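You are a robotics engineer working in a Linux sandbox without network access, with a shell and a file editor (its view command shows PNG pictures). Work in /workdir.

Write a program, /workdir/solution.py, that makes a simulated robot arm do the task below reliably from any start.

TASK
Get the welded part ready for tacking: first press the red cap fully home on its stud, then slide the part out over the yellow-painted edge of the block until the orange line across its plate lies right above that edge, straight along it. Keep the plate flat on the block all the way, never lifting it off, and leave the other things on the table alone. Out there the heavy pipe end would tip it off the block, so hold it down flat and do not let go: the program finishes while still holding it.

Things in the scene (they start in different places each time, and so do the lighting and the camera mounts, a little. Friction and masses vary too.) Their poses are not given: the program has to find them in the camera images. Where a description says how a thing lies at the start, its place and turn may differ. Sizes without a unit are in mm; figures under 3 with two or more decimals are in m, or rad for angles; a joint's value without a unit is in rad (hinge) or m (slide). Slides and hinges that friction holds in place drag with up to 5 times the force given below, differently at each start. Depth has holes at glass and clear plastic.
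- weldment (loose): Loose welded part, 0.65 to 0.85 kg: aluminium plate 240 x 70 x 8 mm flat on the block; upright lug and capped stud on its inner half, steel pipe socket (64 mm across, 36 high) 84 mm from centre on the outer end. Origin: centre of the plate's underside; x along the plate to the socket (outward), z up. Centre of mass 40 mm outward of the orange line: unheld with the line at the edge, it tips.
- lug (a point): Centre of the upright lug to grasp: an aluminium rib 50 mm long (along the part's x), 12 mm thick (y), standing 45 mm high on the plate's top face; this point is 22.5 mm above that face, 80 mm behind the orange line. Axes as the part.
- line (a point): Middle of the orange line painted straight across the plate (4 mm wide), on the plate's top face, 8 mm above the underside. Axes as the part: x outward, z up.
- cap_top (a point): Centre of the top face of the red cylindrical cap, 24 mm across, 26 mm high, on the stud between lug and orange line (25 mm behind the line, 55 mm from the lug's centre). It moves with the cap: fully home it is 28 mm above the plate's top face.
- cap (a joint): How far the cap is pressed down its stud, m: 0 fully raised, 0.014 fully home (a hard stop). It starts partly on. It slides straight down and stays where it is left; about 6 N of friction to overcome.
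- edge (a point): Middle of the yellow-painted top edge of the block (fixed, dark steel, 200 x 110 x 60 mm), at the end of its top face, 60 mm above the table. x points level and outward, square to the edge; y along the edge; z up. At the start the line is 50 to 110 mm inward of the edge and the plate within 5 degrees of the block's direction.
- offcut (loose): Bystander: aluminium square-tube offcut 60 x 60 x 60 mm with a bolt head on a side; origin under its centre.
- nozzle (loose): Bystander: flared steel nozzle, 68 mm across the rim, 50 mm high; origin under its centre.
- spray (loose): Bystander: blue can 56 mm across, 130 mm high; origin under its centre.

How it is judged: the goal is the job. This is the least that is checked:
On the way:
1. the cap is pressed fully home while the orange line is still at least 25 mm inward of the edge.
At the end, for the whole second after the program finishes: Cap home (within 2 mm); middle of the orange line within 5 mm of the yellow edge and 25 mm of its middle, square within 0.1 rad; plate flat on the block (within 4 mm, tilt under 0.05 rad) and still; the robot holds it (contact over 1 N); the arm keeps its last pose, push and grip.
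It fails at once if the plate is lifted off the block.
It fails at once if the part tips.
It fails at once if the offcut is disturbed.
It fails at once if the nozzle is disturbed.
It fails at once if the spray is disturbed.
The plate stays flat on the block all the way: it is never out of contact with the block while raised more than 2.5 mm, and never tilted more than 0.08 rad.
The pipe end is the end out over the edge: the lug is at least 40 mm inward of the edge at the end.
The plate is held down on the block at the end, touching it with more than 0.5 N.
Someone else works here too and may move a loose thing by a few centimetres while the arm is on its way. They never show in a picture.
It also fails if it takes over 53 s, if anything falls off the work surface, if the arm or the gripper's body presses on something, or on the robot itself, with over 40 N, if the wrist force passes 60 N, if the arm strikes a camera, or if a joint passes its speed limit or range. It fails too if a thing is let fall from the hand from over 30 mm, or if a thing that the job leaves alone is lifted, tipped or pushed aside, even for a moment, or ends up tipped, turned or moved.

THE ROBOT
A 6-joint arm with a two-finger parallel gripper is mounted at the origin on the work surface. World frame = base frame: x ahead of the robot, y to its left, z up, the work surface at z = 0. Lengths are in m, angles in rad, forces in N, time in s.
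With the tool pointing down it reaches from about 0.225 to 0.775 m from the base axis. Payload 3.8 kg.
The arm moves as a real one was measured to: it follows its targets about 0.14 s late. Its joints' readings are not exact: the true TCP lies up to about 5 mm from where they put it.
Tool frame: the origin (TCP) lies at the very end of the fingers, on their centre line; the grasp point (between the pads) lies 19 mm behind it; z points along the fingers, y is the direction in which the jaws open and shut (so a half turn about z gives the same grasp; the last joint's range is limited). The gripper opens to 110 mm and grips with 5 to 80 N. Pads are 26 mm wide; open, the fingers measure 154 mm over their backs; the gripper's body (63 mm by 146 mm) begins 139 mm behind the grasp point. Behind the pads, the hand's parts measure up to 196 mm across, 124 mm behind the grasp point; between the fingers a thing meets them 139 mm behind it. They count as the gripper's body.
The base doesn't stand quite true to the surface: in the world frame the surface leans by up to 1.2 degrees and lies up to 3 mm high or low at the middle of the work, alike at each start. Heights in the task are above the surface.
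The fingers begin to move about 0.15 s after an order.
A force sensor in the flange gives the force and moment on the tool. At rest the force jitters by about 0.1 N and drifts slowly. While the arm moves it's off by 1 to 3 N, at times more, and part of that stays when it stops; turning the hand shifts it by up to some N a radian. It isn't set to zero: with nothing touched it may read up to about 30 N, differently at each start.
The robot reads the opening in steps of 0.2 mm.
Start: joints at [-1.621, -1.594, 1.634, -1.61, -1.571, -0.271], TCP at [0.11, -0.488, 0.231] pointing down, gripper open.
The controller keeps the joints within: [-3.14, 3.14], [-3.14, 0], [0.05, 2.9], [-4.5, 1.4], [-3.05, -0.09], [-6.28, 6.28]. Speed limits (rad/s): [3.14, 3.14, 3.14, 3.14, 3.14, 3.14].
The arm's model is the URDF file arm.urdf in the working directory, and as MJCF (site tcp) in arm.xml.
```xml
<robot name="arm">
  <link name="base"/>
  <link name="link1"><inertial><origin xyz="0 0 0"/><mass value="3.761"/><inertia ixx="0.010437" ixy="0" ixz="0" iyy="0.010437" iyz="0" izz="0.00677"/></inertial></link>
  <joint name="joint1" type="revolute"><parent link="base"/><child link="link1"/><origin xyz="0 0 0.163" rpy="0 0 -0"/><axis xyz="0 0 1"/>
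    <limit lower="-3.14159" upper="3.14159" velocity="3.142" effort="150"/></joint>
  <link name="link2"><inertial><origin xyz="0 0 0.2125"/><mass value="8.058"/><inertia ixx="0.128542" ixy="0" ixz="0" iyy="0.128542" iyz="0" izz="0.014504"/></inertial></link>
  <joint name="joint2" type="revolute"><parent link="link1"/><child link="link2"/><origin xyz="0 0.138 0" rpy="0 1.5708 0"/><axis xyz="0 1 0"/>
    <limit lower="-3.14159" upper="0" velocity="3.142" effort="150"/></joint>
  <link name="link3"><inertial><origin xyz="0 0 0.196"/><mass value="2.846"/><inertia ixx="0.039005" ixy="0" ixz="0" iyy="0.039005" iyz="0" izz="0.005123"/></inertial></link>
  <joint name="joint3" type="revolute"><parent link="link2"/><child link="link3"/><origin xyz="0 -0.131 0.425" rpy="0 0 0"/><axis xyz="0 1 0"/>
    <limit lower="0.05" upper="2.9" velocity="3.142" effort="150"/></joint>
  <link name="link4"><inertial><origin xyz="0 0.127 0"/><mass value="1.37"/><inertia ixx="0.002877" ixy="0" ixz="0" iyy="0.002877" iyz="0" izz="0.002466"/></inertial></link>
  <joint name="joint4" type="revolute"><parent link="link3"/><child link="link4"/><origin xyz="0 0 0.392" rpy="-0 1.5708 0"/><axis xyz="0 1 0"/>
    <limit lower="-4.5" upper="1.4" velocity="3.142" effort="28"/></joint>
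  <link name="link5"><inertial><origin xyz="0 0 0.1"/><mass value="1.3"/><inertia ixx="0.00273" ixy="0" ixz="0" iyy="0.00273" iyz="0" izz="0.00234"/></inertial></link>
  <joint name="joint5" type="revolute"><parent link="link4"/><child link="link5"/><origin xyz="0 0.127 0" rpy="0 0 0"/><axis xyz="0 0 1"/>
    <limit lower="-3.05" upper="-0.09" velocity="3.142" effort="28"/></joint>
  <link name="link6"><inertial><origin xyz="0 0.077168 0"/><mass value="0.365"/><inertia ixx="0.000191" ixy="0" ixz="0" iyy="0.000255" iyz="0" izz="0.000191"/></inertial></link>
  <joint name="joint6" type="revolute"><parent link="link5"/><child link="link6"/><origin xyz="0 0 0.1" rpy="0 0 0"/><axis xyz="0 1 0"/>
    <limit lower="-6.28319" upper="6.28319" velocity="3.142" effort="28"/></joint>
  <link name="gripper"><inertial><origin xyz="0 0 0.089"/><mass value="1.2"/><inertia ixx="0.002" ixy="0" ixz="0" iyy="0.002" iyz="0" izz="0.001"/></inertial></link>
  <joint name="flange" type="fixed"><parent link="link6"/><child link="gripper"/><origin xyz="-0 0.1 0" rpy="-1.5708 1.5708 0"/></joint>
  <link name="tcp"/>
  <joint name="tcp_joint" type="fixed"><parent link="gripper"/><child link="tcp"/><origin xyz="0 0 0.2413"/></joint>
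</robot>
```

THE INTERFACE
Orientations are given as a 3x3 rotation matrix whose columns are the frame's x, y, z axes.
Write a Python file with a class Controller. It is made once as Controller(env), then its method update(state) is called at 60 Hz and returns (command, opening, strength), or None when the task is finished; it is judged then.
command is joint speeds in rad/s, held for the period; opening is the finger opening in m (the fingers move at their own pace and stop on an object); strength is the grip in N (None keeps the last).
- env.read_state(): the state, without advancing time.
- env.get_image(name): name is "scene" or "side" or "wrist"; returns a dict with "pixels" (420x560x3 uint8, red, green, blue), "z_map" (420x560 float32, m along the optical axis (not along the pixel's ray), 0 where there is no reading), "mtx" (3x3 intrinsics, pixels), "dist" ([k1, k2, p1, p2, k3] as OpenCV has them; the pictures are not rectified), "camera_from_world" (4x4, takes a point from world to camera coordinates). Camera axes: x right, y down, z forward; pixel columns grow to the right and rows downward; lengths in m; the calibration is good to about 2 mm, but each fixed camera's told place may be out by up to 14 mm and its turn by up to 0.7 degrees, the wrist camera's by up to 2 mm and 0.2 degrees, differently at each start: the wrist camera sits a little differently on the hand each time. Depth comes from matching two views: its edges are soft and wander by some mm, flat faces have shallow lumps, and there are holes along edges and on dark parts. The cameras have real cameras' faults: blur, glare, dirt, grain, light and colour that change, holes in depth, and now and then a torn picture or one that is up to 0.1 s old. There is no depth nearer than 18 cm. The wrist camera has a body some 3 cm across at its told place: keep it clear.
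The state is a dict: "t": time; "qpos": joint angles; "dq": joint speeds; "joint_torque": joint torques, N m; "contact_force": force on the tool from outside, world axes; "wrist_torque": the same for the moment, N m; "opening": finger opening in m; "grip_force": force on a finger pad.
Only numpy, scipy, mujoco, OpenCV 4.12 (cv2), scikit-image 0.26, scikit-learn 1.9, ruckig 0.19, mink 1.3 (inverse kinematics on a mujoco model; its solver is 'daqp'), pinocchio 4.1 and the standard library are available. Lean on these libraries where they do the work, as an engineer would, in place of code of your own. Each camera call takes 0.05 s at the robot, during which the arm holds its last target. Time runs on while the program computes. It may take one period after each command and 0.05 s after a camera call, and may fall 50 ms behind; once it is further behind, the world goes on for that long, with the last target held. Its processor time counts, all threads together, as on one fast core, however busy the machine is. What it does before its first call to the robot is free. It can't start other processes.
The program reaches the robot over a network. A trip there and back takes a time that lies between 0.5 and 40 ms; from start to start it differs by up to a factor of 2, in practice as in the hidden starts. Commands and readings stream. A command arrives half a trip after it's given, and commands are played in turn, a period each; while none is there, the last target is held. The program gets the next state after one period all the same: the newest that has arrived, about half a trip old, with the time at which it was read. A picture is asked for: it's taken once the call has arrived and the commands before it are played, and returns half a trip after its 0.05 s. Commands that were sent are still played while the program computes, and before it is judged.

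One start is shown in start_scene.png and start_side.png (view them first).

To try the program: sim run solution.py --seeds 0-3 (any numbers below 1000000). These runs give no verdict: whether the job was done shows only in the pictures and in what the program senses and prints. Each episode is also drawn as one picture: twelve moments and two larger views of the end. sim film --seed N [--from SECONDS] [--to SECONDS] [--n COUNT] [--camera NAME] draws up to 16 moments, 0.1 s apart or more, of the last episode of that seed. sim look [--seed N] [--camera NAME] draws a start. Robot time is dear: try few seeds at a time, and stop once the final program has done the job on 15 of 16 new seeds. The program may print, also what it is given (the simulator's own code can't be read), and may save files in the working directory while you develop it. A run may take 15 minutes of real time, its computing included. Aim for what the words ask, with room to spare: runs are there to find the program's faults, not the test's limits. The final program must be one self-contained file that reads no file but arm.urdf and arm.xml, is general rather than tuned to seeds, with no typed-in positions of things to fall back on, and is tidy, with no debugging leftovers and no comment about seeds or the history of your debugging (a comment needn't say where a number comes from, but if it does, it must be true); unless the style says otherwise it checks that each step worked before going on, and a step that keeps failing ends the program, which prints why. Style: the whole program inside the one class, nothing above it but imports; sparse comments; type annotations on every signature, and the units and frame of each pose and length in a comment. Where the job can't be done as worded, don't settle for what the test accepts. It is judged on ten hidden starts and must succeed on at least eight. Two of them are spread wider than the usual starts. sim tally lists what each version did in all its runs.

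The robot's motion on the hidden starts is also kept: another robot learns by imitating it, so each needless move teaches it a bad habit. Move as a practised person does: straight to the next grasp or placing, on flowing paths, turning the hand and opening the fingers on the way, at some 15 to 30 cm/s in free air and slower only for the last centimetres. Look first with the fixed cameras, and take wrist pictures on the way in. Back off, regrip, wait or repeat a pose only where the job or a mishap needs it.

View /workdir/start_scene.png

View /workdir/start_side.png

```bash
cd /workdir; ls -la; cat arm.xml; sim --help; sim run --help; sim look --help; nproc
```

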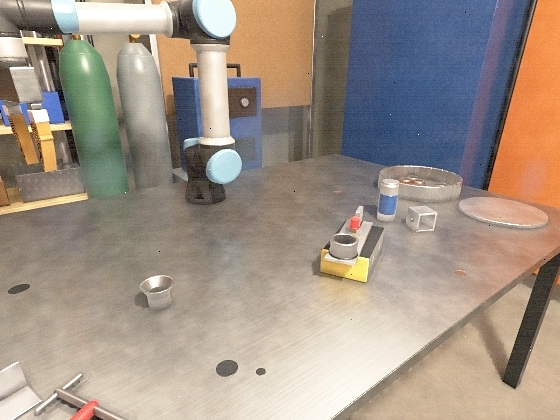

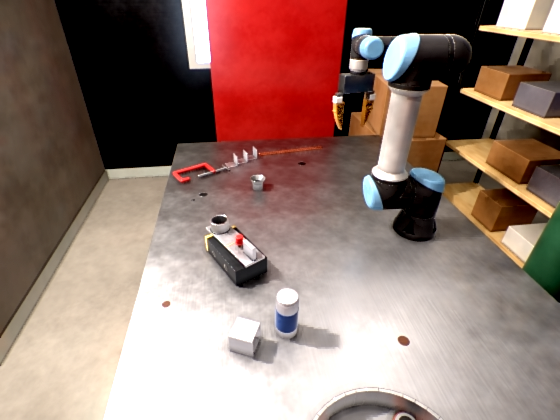

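```text
total 656
drwxr-xr-x  3 agent agent   4096 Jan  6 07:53 .
drwxr-xr-x 23 root  root    4096 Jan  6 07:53 ..
-rw-r--r--  1 agent agent   2853 Jan  1  1970 arm.urdf
-rw-r--r--  1 agent agent   1907 Jan  1  1970 arm.xml
drwxr-xr-x  2 agent agent   4096 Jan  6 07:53 pics
-rw-r--r--  1 agent agent 404904 Jan  1  1970 start_scene.png
-rw-r--r--  1 agent agent 242130 Jan  1  1970 start_side.png
<mujoco model="arm">
  <compiler angle="radian" eulerseq="XYZ"/>
  <worldbody>
    <body name="link1" pos="0 0 0.163" euler="0 0 -0">
      <joint name="joint1" axis="0 0 1" range="-3.14159 3.14159" armature="2.93"/>
      <inertial pos="0 0 0" mass="3.761" fullinertia="0.010437 0.010437 0.00677 0 0 0"/>
      <body name="link2" pos="0 0.138 0" euler="0 1.5708 0">
        <joint name="joint2" axis="0 1 0" range="-3.14159 0" armature="2.94"/>
        <inertial pos="0 0 0.2125" mass="8.058" fullinertia="0.128542 0.128542 0.014504 0 0 0"/>
        <body name="link3" pos="0 -0.131 0.425" euler="0 0 0">
          <joint name="joint3" axis="0 1 0" range="0.05 2.9" armature="2.6"/>
          <inertial pos="0 0 0.196" mass="2.846" fullinertia="0.039005 0.039005 0.005123 0 0 0"/>
          <body name="link4" pos="0 0 0.392" euler="-0 1.5708 0">
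            <joint name="joint4" axis="0 1 0" range="-4.5 1.4" armature="0.307"/>
            <inertial pos="0 0.127 0" mass="1.37" fullinertia="0.002877 0.002877 0.002466 0 0 0"/>
            <body name="link5" pos="0 0.127 0" euler="0 0 0">
              <joint name="joint5" axis="0 0 1" range="-3.05 -0.09" armature="0.302"/>
              <inertial pos="0 0 0.1" mass="1.3" fullinertia="0.00273 0.00273 0.00234 0 0 0"/>
              <body name="link6" pos="0 0 0.1" euler="0 0 0">
                <joint name="joint6" axis="0 1 0" range="-6.28319 6.28319" armature="0.292"/>
                <inertial pos="0 0.077168 0" mass="0.365" fullinertia="0.000191 0.000255 0.000191 0 0 0"/>
                <body name="gripper" pos="-0 0.1 0" euler="-1.5708 1.5708 0">
                  <inertial pos="0 0 0.089" mass="1.2" diaginertia="0.002 0.002 0.001"/>
                  <site name="tcp" pos="0 0 0.2413"/>
                </body>
              </body>
            </body>
          </body>
        </body>
      </body>
    </body>
  </worldbody>
</mujoco>usage: sim [-h] {run,look,film,tally} ...

positional arguments:
  {run,look,film,tally}

options:
  -h, --help            show this help message and exit
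usage: sim run [-h] [--seeds SEEDS] [--film] program

positional arguments:
  program

options:
  -h, --help     show this help message and exit
  --seeds SEEDS
  --film
usage: sim look [-h] [--seed SEED] [--camera CAMERA]

options:
  -h, --help       show this help message and exit
  --seed SEED
  --camera CAMERA
4
```

```bash
cd /workdir; mkdir -p dev data; cat > dev/probe.py <<'E'
import numpy as np, pickle, os, time
class Controller:
    def __init__(self, env):
        self.env=env
        d={n:env.get_image(n) for n in ("scene","side","wrist")}
        d['state']=env.read_state()
        k=len([f for f in os.listdir('data') if f.startswith('p')])
        pickle.dump(d,open(f'data/p{k}.pkl','wb'))
        np.set_printoptions(precision=3,suppress=True)
        if k==0:
          print(d['state'])
          for n in ("scene","side","wrist"):
            print(n,d[n].keys(),d[n]['mtx'],d[n]['dist'],np.linalg.inv(d[n]['camera_from_world']))
    def update(self,s): return None
E
sim run dev/probe.py --seeds 0-7; ls data pics; sim tally
```

```text
seed 0: ran (1.49 s)
  peaks (forces smoothed over 0.04 s; joint_speed as a share of its limit): {'wrist_N': 0.03, 'joint_speed': 0.0}
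seed 1: ran (1.49 s)
  peaks (forces smoothed over 0.04 s; joint_speed as a share of its limit): {'wrist_N': 0.03, 'joint_speed': 0.0}
  printed:
    {'t': 0.1833, 'qpos': array([-1.621, -1.594,  1.634, -1.61 , -1.571, -0.271]), 'dq': array([ 0.001,  0.   ,  0.002, -0.001, -0.002,  0.001]), 'joint_torque': array([  0.228, -23.986, -24.497,  -2.775,  -0.021,   0.013]), 'contact_force': array([ 1.574, -9.975, -4.378]), 'wrist_torque': array([-0.137, -0.006, -0.039]), 'grip_force': 0.0, 'opening': 0.110592}
    scene dict_keys(['pixels', 'z_map', 'mtx', 'dist', 'camera_from_world']) [[354.9     0.    281.512]
     [  0.    354.9   221.662]
     [  0.      0.      1.   ]] [0.028 0.    0.    0.    0.   ] [[ 0.653  0.297 -0.697  1.163]
     [ 0.757 -0.254  0.602 -0.566]
     [ 0.002 -0.92  -0.391  0.434]
     [ 0.     0.     0.     1.   ]]
    side dict_keys(['pixels', 'z_map', 'mtx', 'dist', 'camera_from_world']) [[339.999   0.    275.396]
     [  0.    339.955 213.569]
     [  0.      0.      1.   ]] [-0.05   0.052 -0.     0.001 -0.015] [[-0.993  0.074 -0.088  0.634]
     [ 0.114  0.525 -0.843  0.947]
     [-0.016 -0.848 -0.53   0.699]
     [ 0.     0.     0.     1.   ]]
    wrist dict_keys(['pixels', 'z_map', 'mtx', 'dist', 'camera_from_world']) [[339.999   0.    275.396]
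     [  0.    339.955 213.569]
     [  0.      0.      1.   ]] [-0.05   0.052 -0.     0.001 -0.015] [[-0.976 -0.211 -0.056  0.132]
     [-0.218  0.944  0.246 -0.568]
     [ 0.001  0.252 -0.968  0.453]
     [ 0.     0.     0.     1.   ]]
seed 2: ran (1.51 s)
  peaks (forces smoothed over 0.04 s; joint_speed as a share of its limit): {'wrist_N': 0.03, 'joint_speed': 0.0}
seed 3: ran (1.49 s)
  peaks (forces smoothed over 0.04 s; joint_speed as a share of its limit): {'wrist_N': 0.03, 'joint_speed': 0.0}
seed 4: ran (1.49 s)
  peaks (forces smoothed over 0.04 s; joint_speed as a share of its limit): {'wrist_N': 0.03, 'joint_speed': 0.0}
seed 5: ran (1.51 s)
  peaks (forces smoothed over 0.04 s; joint_speed as a share of its limit): {'wrist_N': 0.03, 'joint_speed': 0.0}
seed 6: ran (1.5 s)
  peaks (forces smoothed over 0.04 s; joint_speed as a share of its limit): {'wrist_N': 0.03, 'joint_speed': 0.0}
seed 7: ran (1.5 s)
  peaks (forces smoothed over 0.04 s; joint_speed as a share of its limit): {'wrist_N': 0.03, 'joint_speed': 0.0}
8 run
data:
p0.pkl
p1.pkl
p2.pkl
p3.pkl
p4.pkl
p5.pkl
p6.pkl
p7.pkl

pics:
version 1, dev/probe.py: 8 runs, on seeds 0-7; peak wrist force 0 N, highest fall 0 mm, largest shift of a thing to be left alone 0 mm
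The program as it stands hasn't run.
```

```bash
cd /workdir; cat > dev/v.py <<'E'
import pickle,numpy as np,cv2
np.set_printoptions(precision=3,suppress=True)
for n in ('scene','side'):
    ims=[]
    for k in range(8):
        d=pickle.load(open(f'data/p{k}.pkl','rb'))
        ims.append(d[n]['pixels'][...,::-1])
        print(n,np.linalg.inv(d[n]['camera_from_world'])[:3,3])
    ims.append(ims[0]*0)
    cv2.imwrite(f'pics/{n}.png',np.vstack([np.hstack(ims[i:i+3]) for i in (0,3,6)]))
d=pickle.load(open(f'data/p1.pkl','rb'))
r=[]
for n in ('scene','side','wrist'):
    z=d[n]['z_map']; c=cv2.applyColorMap(np.clip(z/1.6*255,0,255).astype(np.uint8),cv2.COLORMAP_TURBO); c[z==0]=0
    r.append(np.vstack([d[n]['pixels'][...,::-1],c]))
cv2.imwrite('pics/d.png',np.hstack(r))
E
python dev/v.py
```

View /workdir/pics/scene.png

View /workdir/pics/side.png

View /workdir/pics/d.png

```text
scene [ 1.163 -0.566  0.434]
scene [ 1.175 -0.547  0.459]
scene [ 1.173 -0.534  0.457]
scene [ 1.156 -0.546  0.48 ]
scene [ 1.172 -0.525  0.466]
scene [ 1.167 -0.553  0.462]
scene [ 1.16  -0.545  0.471]
scene [ 1.148 -0.557  0.436]
side [0.634 0.947 0.699]
side [0.613 0.965 0.688]
side [0.632 0.956 0.722]
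side [0.634 0.933 0.684]
side [0.649 0.917 0.714]
side [0.612 0.943 0.709]
side [0.631 0.942 0.704]
side [0.614 0.934 0.709]
```

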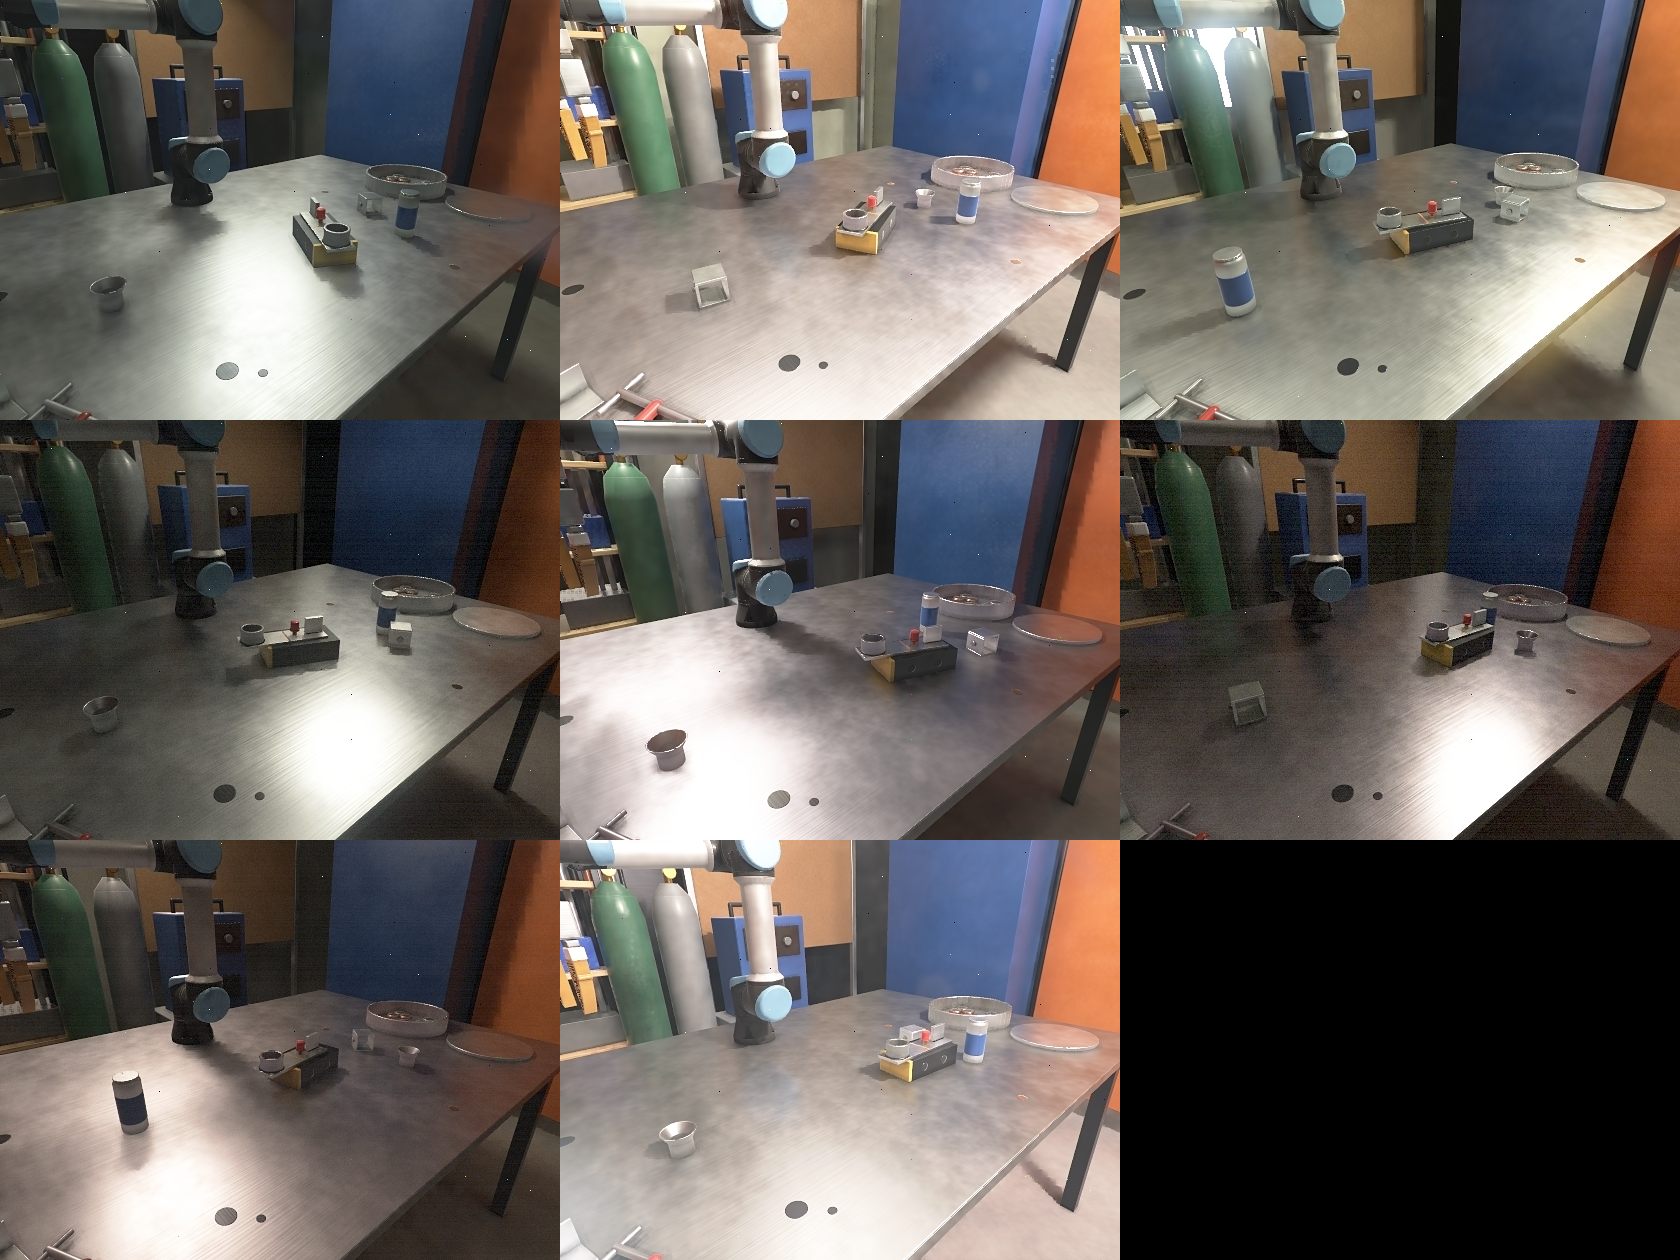

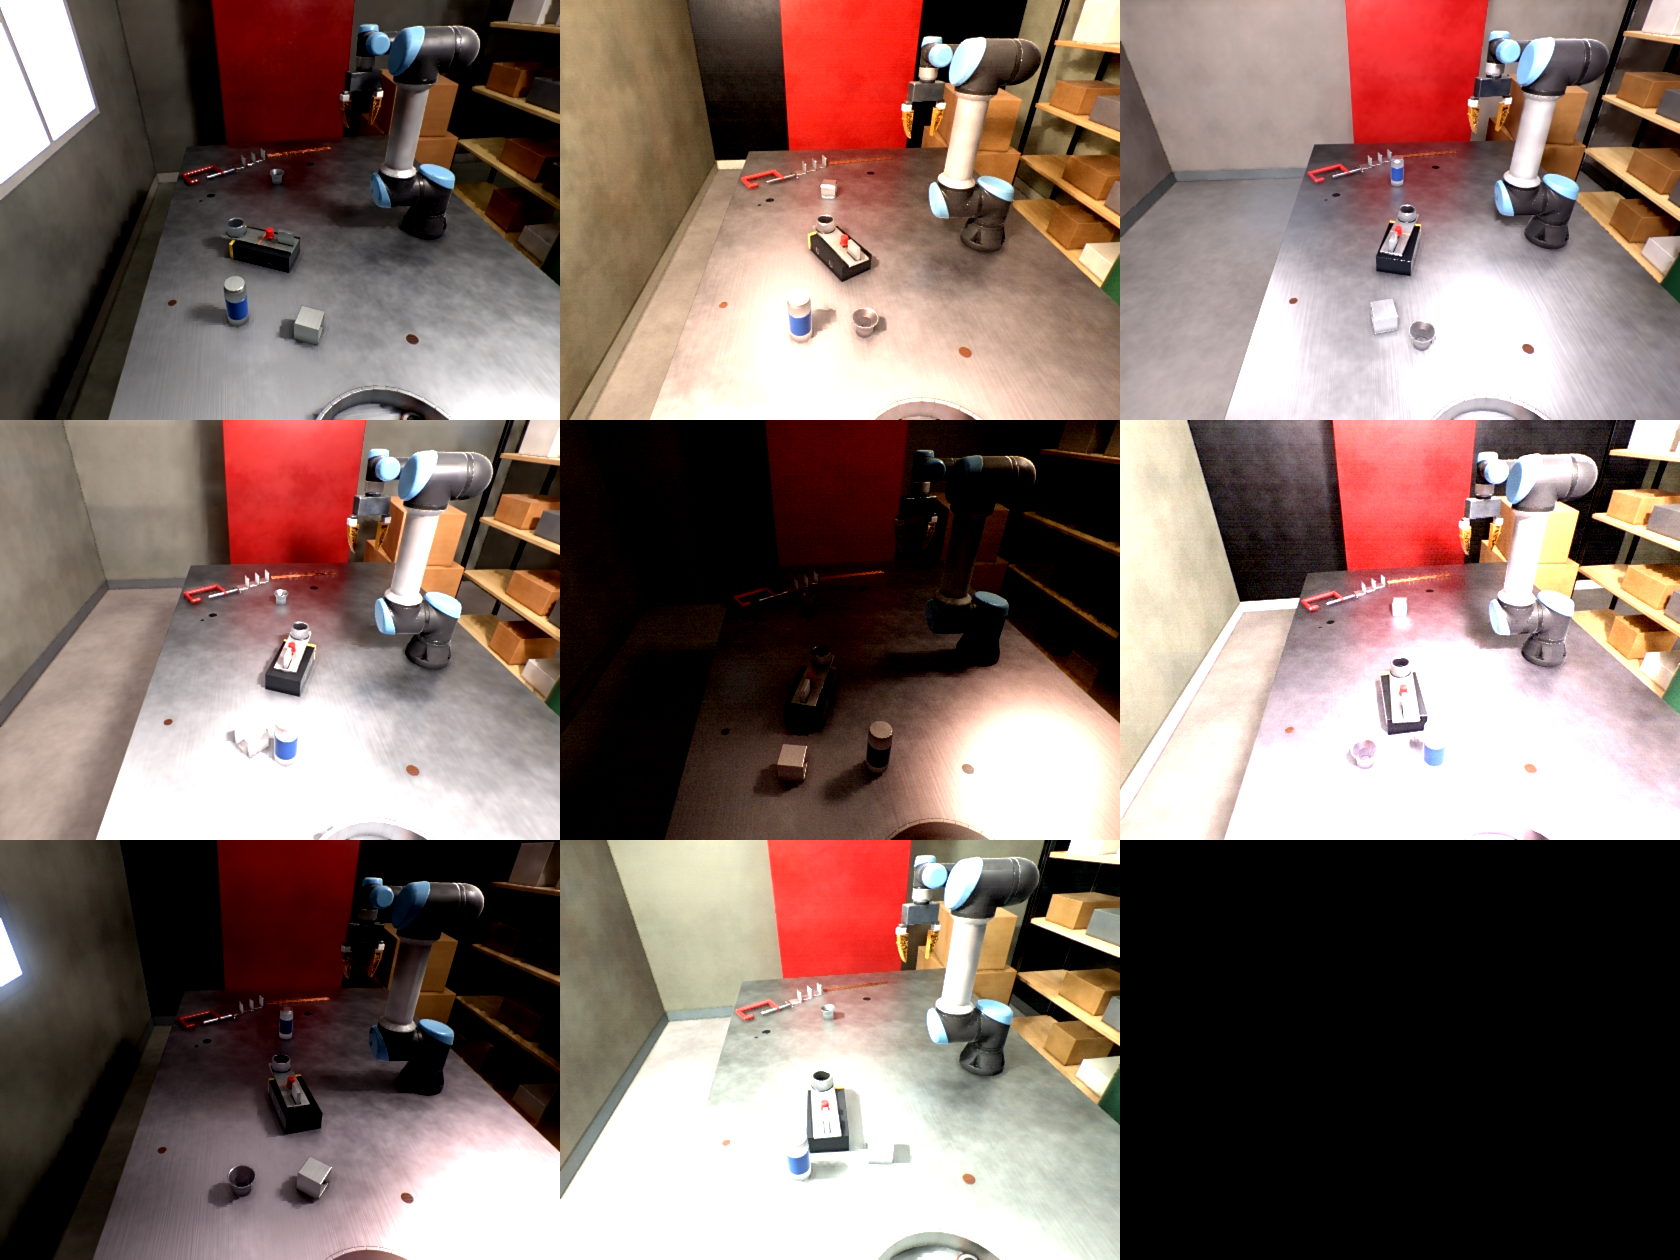

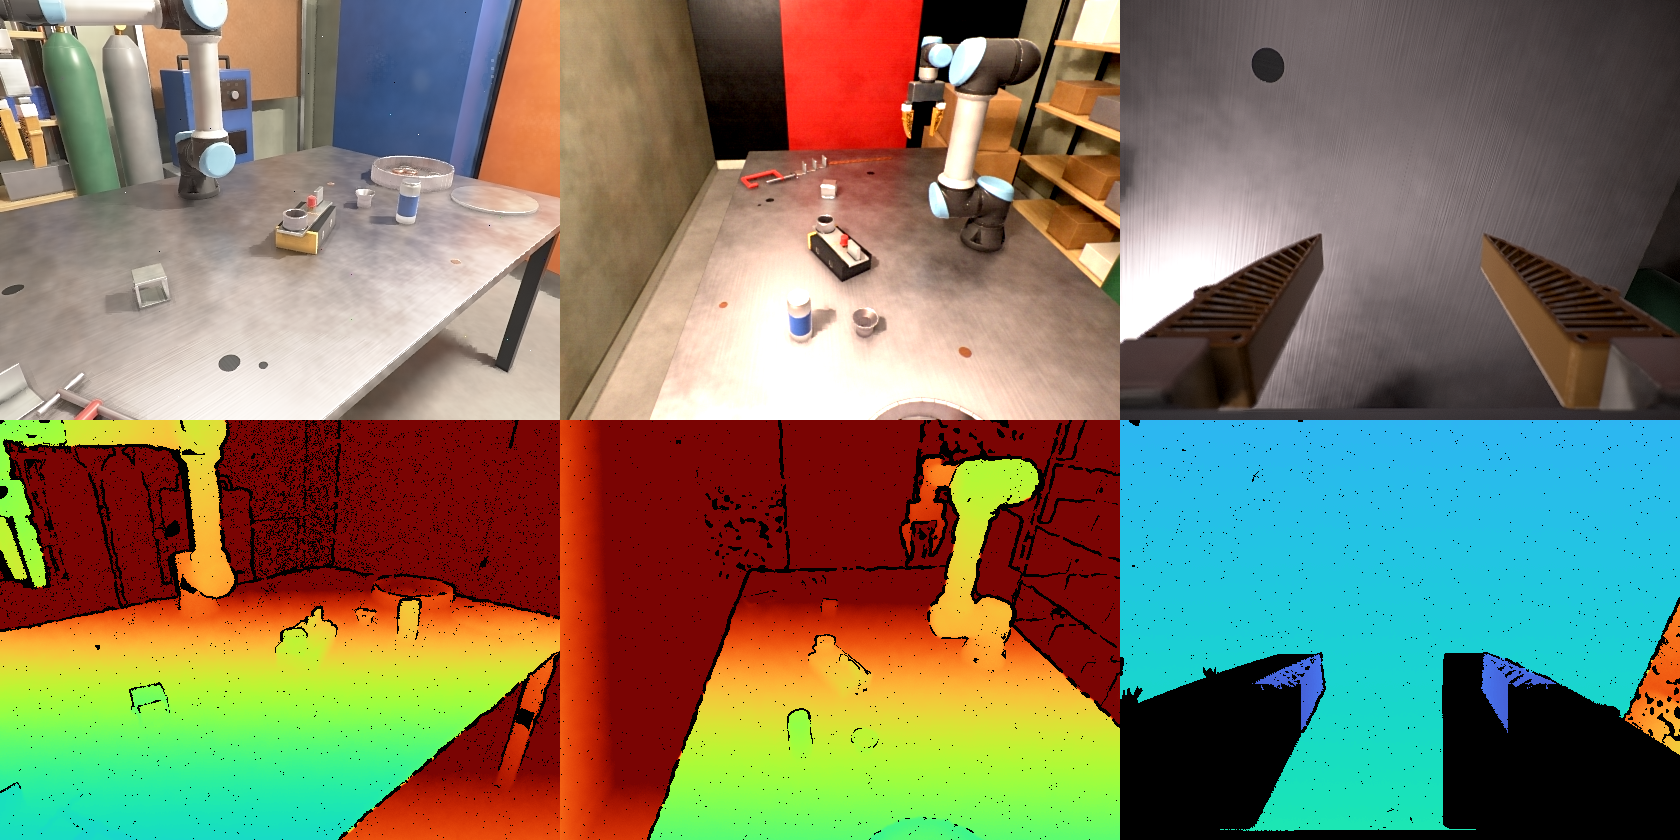

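```bash
cd /workdir; cat > dev/c.py <<'E'
import pickle,numpy as np,cv2,mujoco
np.set_printoptions(precision=4,suppress=True,linewidth=160)
def cloud(im):
    z=im['z_map'];v,u=np.mgrid[:420,:560]
    n=cv2.undistortPoints(np.stack([u,v],-1).reshape(-1,1,2).astype(np.float32),im['mtx'],np.array(im['dist'])).reshape(420,560,2)
    P=np.dstack([n*z[...,None],z]);T=np.linalg.inv(im['camera_from_world'])
    return P@T[:3,:3].T+T[:3,3], z>0
m=mujoco.MjModel.from_xml_path('arm.xml');D=mujoco.MjData(m)
def fk(q):
    D.qpos[:]=q;mujoco.mj_kinematics(m,D);T=np.eye(4);T[:3,:3]=D.site_xmat[0].reshape(3,3);T[:3,3]=D.site_xpos[0];return T
E
cat > dev/h.py <<'E'
import sys;sys.path.insert(0,'dev')
from c import *
rows=[]
for k in range(8):
    d=pickle.load(open(f'data/p{k}.pkl','rb'))
    if k<2:
        T=fk(d['state']['qpos']);print(T,np.linalg.inv(T)@np.linalg.inv(d['wrist']['camera_from_world']))
    r=[]
    for n in ('scene','side'):
        P,ok=cloud(d[n]);P=P[ok]
        P=P[(P[:,0]>.2)&(P[:,0]<.85)&(abs(P[:,1])<.5)&(abs(P[:,2])<.2)]
        s=abs(P[:,2])<.03
        for t in (.015,.008,.005):
            A=np.c_[P[:,0]-.55,P[:,1],np.ones(len(P))];c=np.linalg.lstsq(A[s],P[s,2],rcond=None)[0];h=P[:,2]-A@c;s=abs(h)<t
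        print(k,n,c,h[s].std())
        H=np.zeros((330,400));i=((P[:,0]-.2)/.002).astype(int);j=((P[:,1]+.3)/.002).astype(int);o=(j>=0)&(j<400)
        np.maximum.at(H,(i[o],j[o]),h[o]+.01)
        c=cv2.applyColorMap(np.clip(H/.14*255,0,255).astype(np.uint8),cv2.COLORMAP_TURBO);r.append(c)
    rows.append(np.hstack(r))
cv2.imwrite('pics/h.png',np.vstack([np.hstack(rows[i:i+2]) for i in (0,2,4,6)]))
E
python dev/h.py
```

View /workdir/pics/h.png

```text
[[-0.219   0.9757  0.      0.1095]
 [ 0.9757  0.219   0.     -0.4879]
 [ 0.      0.     -1.      0.2311]
 [ 0.      0.      0.      1.    ]] [[ 0.0009  0.9677  0.2522 -0.0836]
 [-1.      0.0011 -0.0007  0.0047]
 [-0.0009 -0.2522  0.9677 -0.2218]
 [ 0.      0.      0.      1.    ]]
0 scene [ 0.0004 -0.0062 -0.0062] 0.0015509229067335738
0 side [-0.0069 -0.0142 -0.0059] 0.0019035562082075441
[[-0.219   0.9757  0.      0.1095]
 [ 0.9757  0.219   0.     -0.4879]
 [ 0.      0.     -1.      0.2311]
 [ 0.      0.      0.      1.    ]] [[ 0.0009  0.9677  0.2522 -0.0836]
 [-1.      0.0011 -0.0007  0.0047]
 [-0.001  -0.2522  0.9677 -0.2218]
 [ 0.      0.      0.      1.    ]]
1 scene [ 0.001  -0.0169 -0.0081] 0.0015726187648505525
1 side [ 0.0012 -0.0241  0.0085] 0.001932507850826121
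2 scene [-0.0016 -0.0008  0.0009] 0.0015064831199060335
2 side [ 0.0074 -0.0076 -0.0098] 0.002030608293047767
3 scene [-0.009  -0.0038  0.017 ] 0.001537477947228948
3 side [-0.0117 -0.0071 -0.0126] 0.001899969290109192
4 scene [-0.0082 -0.0118  0.0123] 0.0015751706277932981
4 side [-0.0077 -0.0076 -0.011 ] 0.00197754253783672
5 scene [-0.0063 -0.0175  0.0023] 0.0015426539921548274
5 side [ 0.0014 -0.0058 -0.0037] 0.0019306887273204969
6 scene [ 0.0028 -0.0111  0.003 ] 0.0015191732139472676
6 side [ 0.0062 -0.0139  0.0026] 0.0019684483853835226
7 scene [-0.0077 -0.0091  0.0026] 0.0014569088558054905
7 side [-0.0023 -0.0118 -0.0027] 0.0019601978995991095
```

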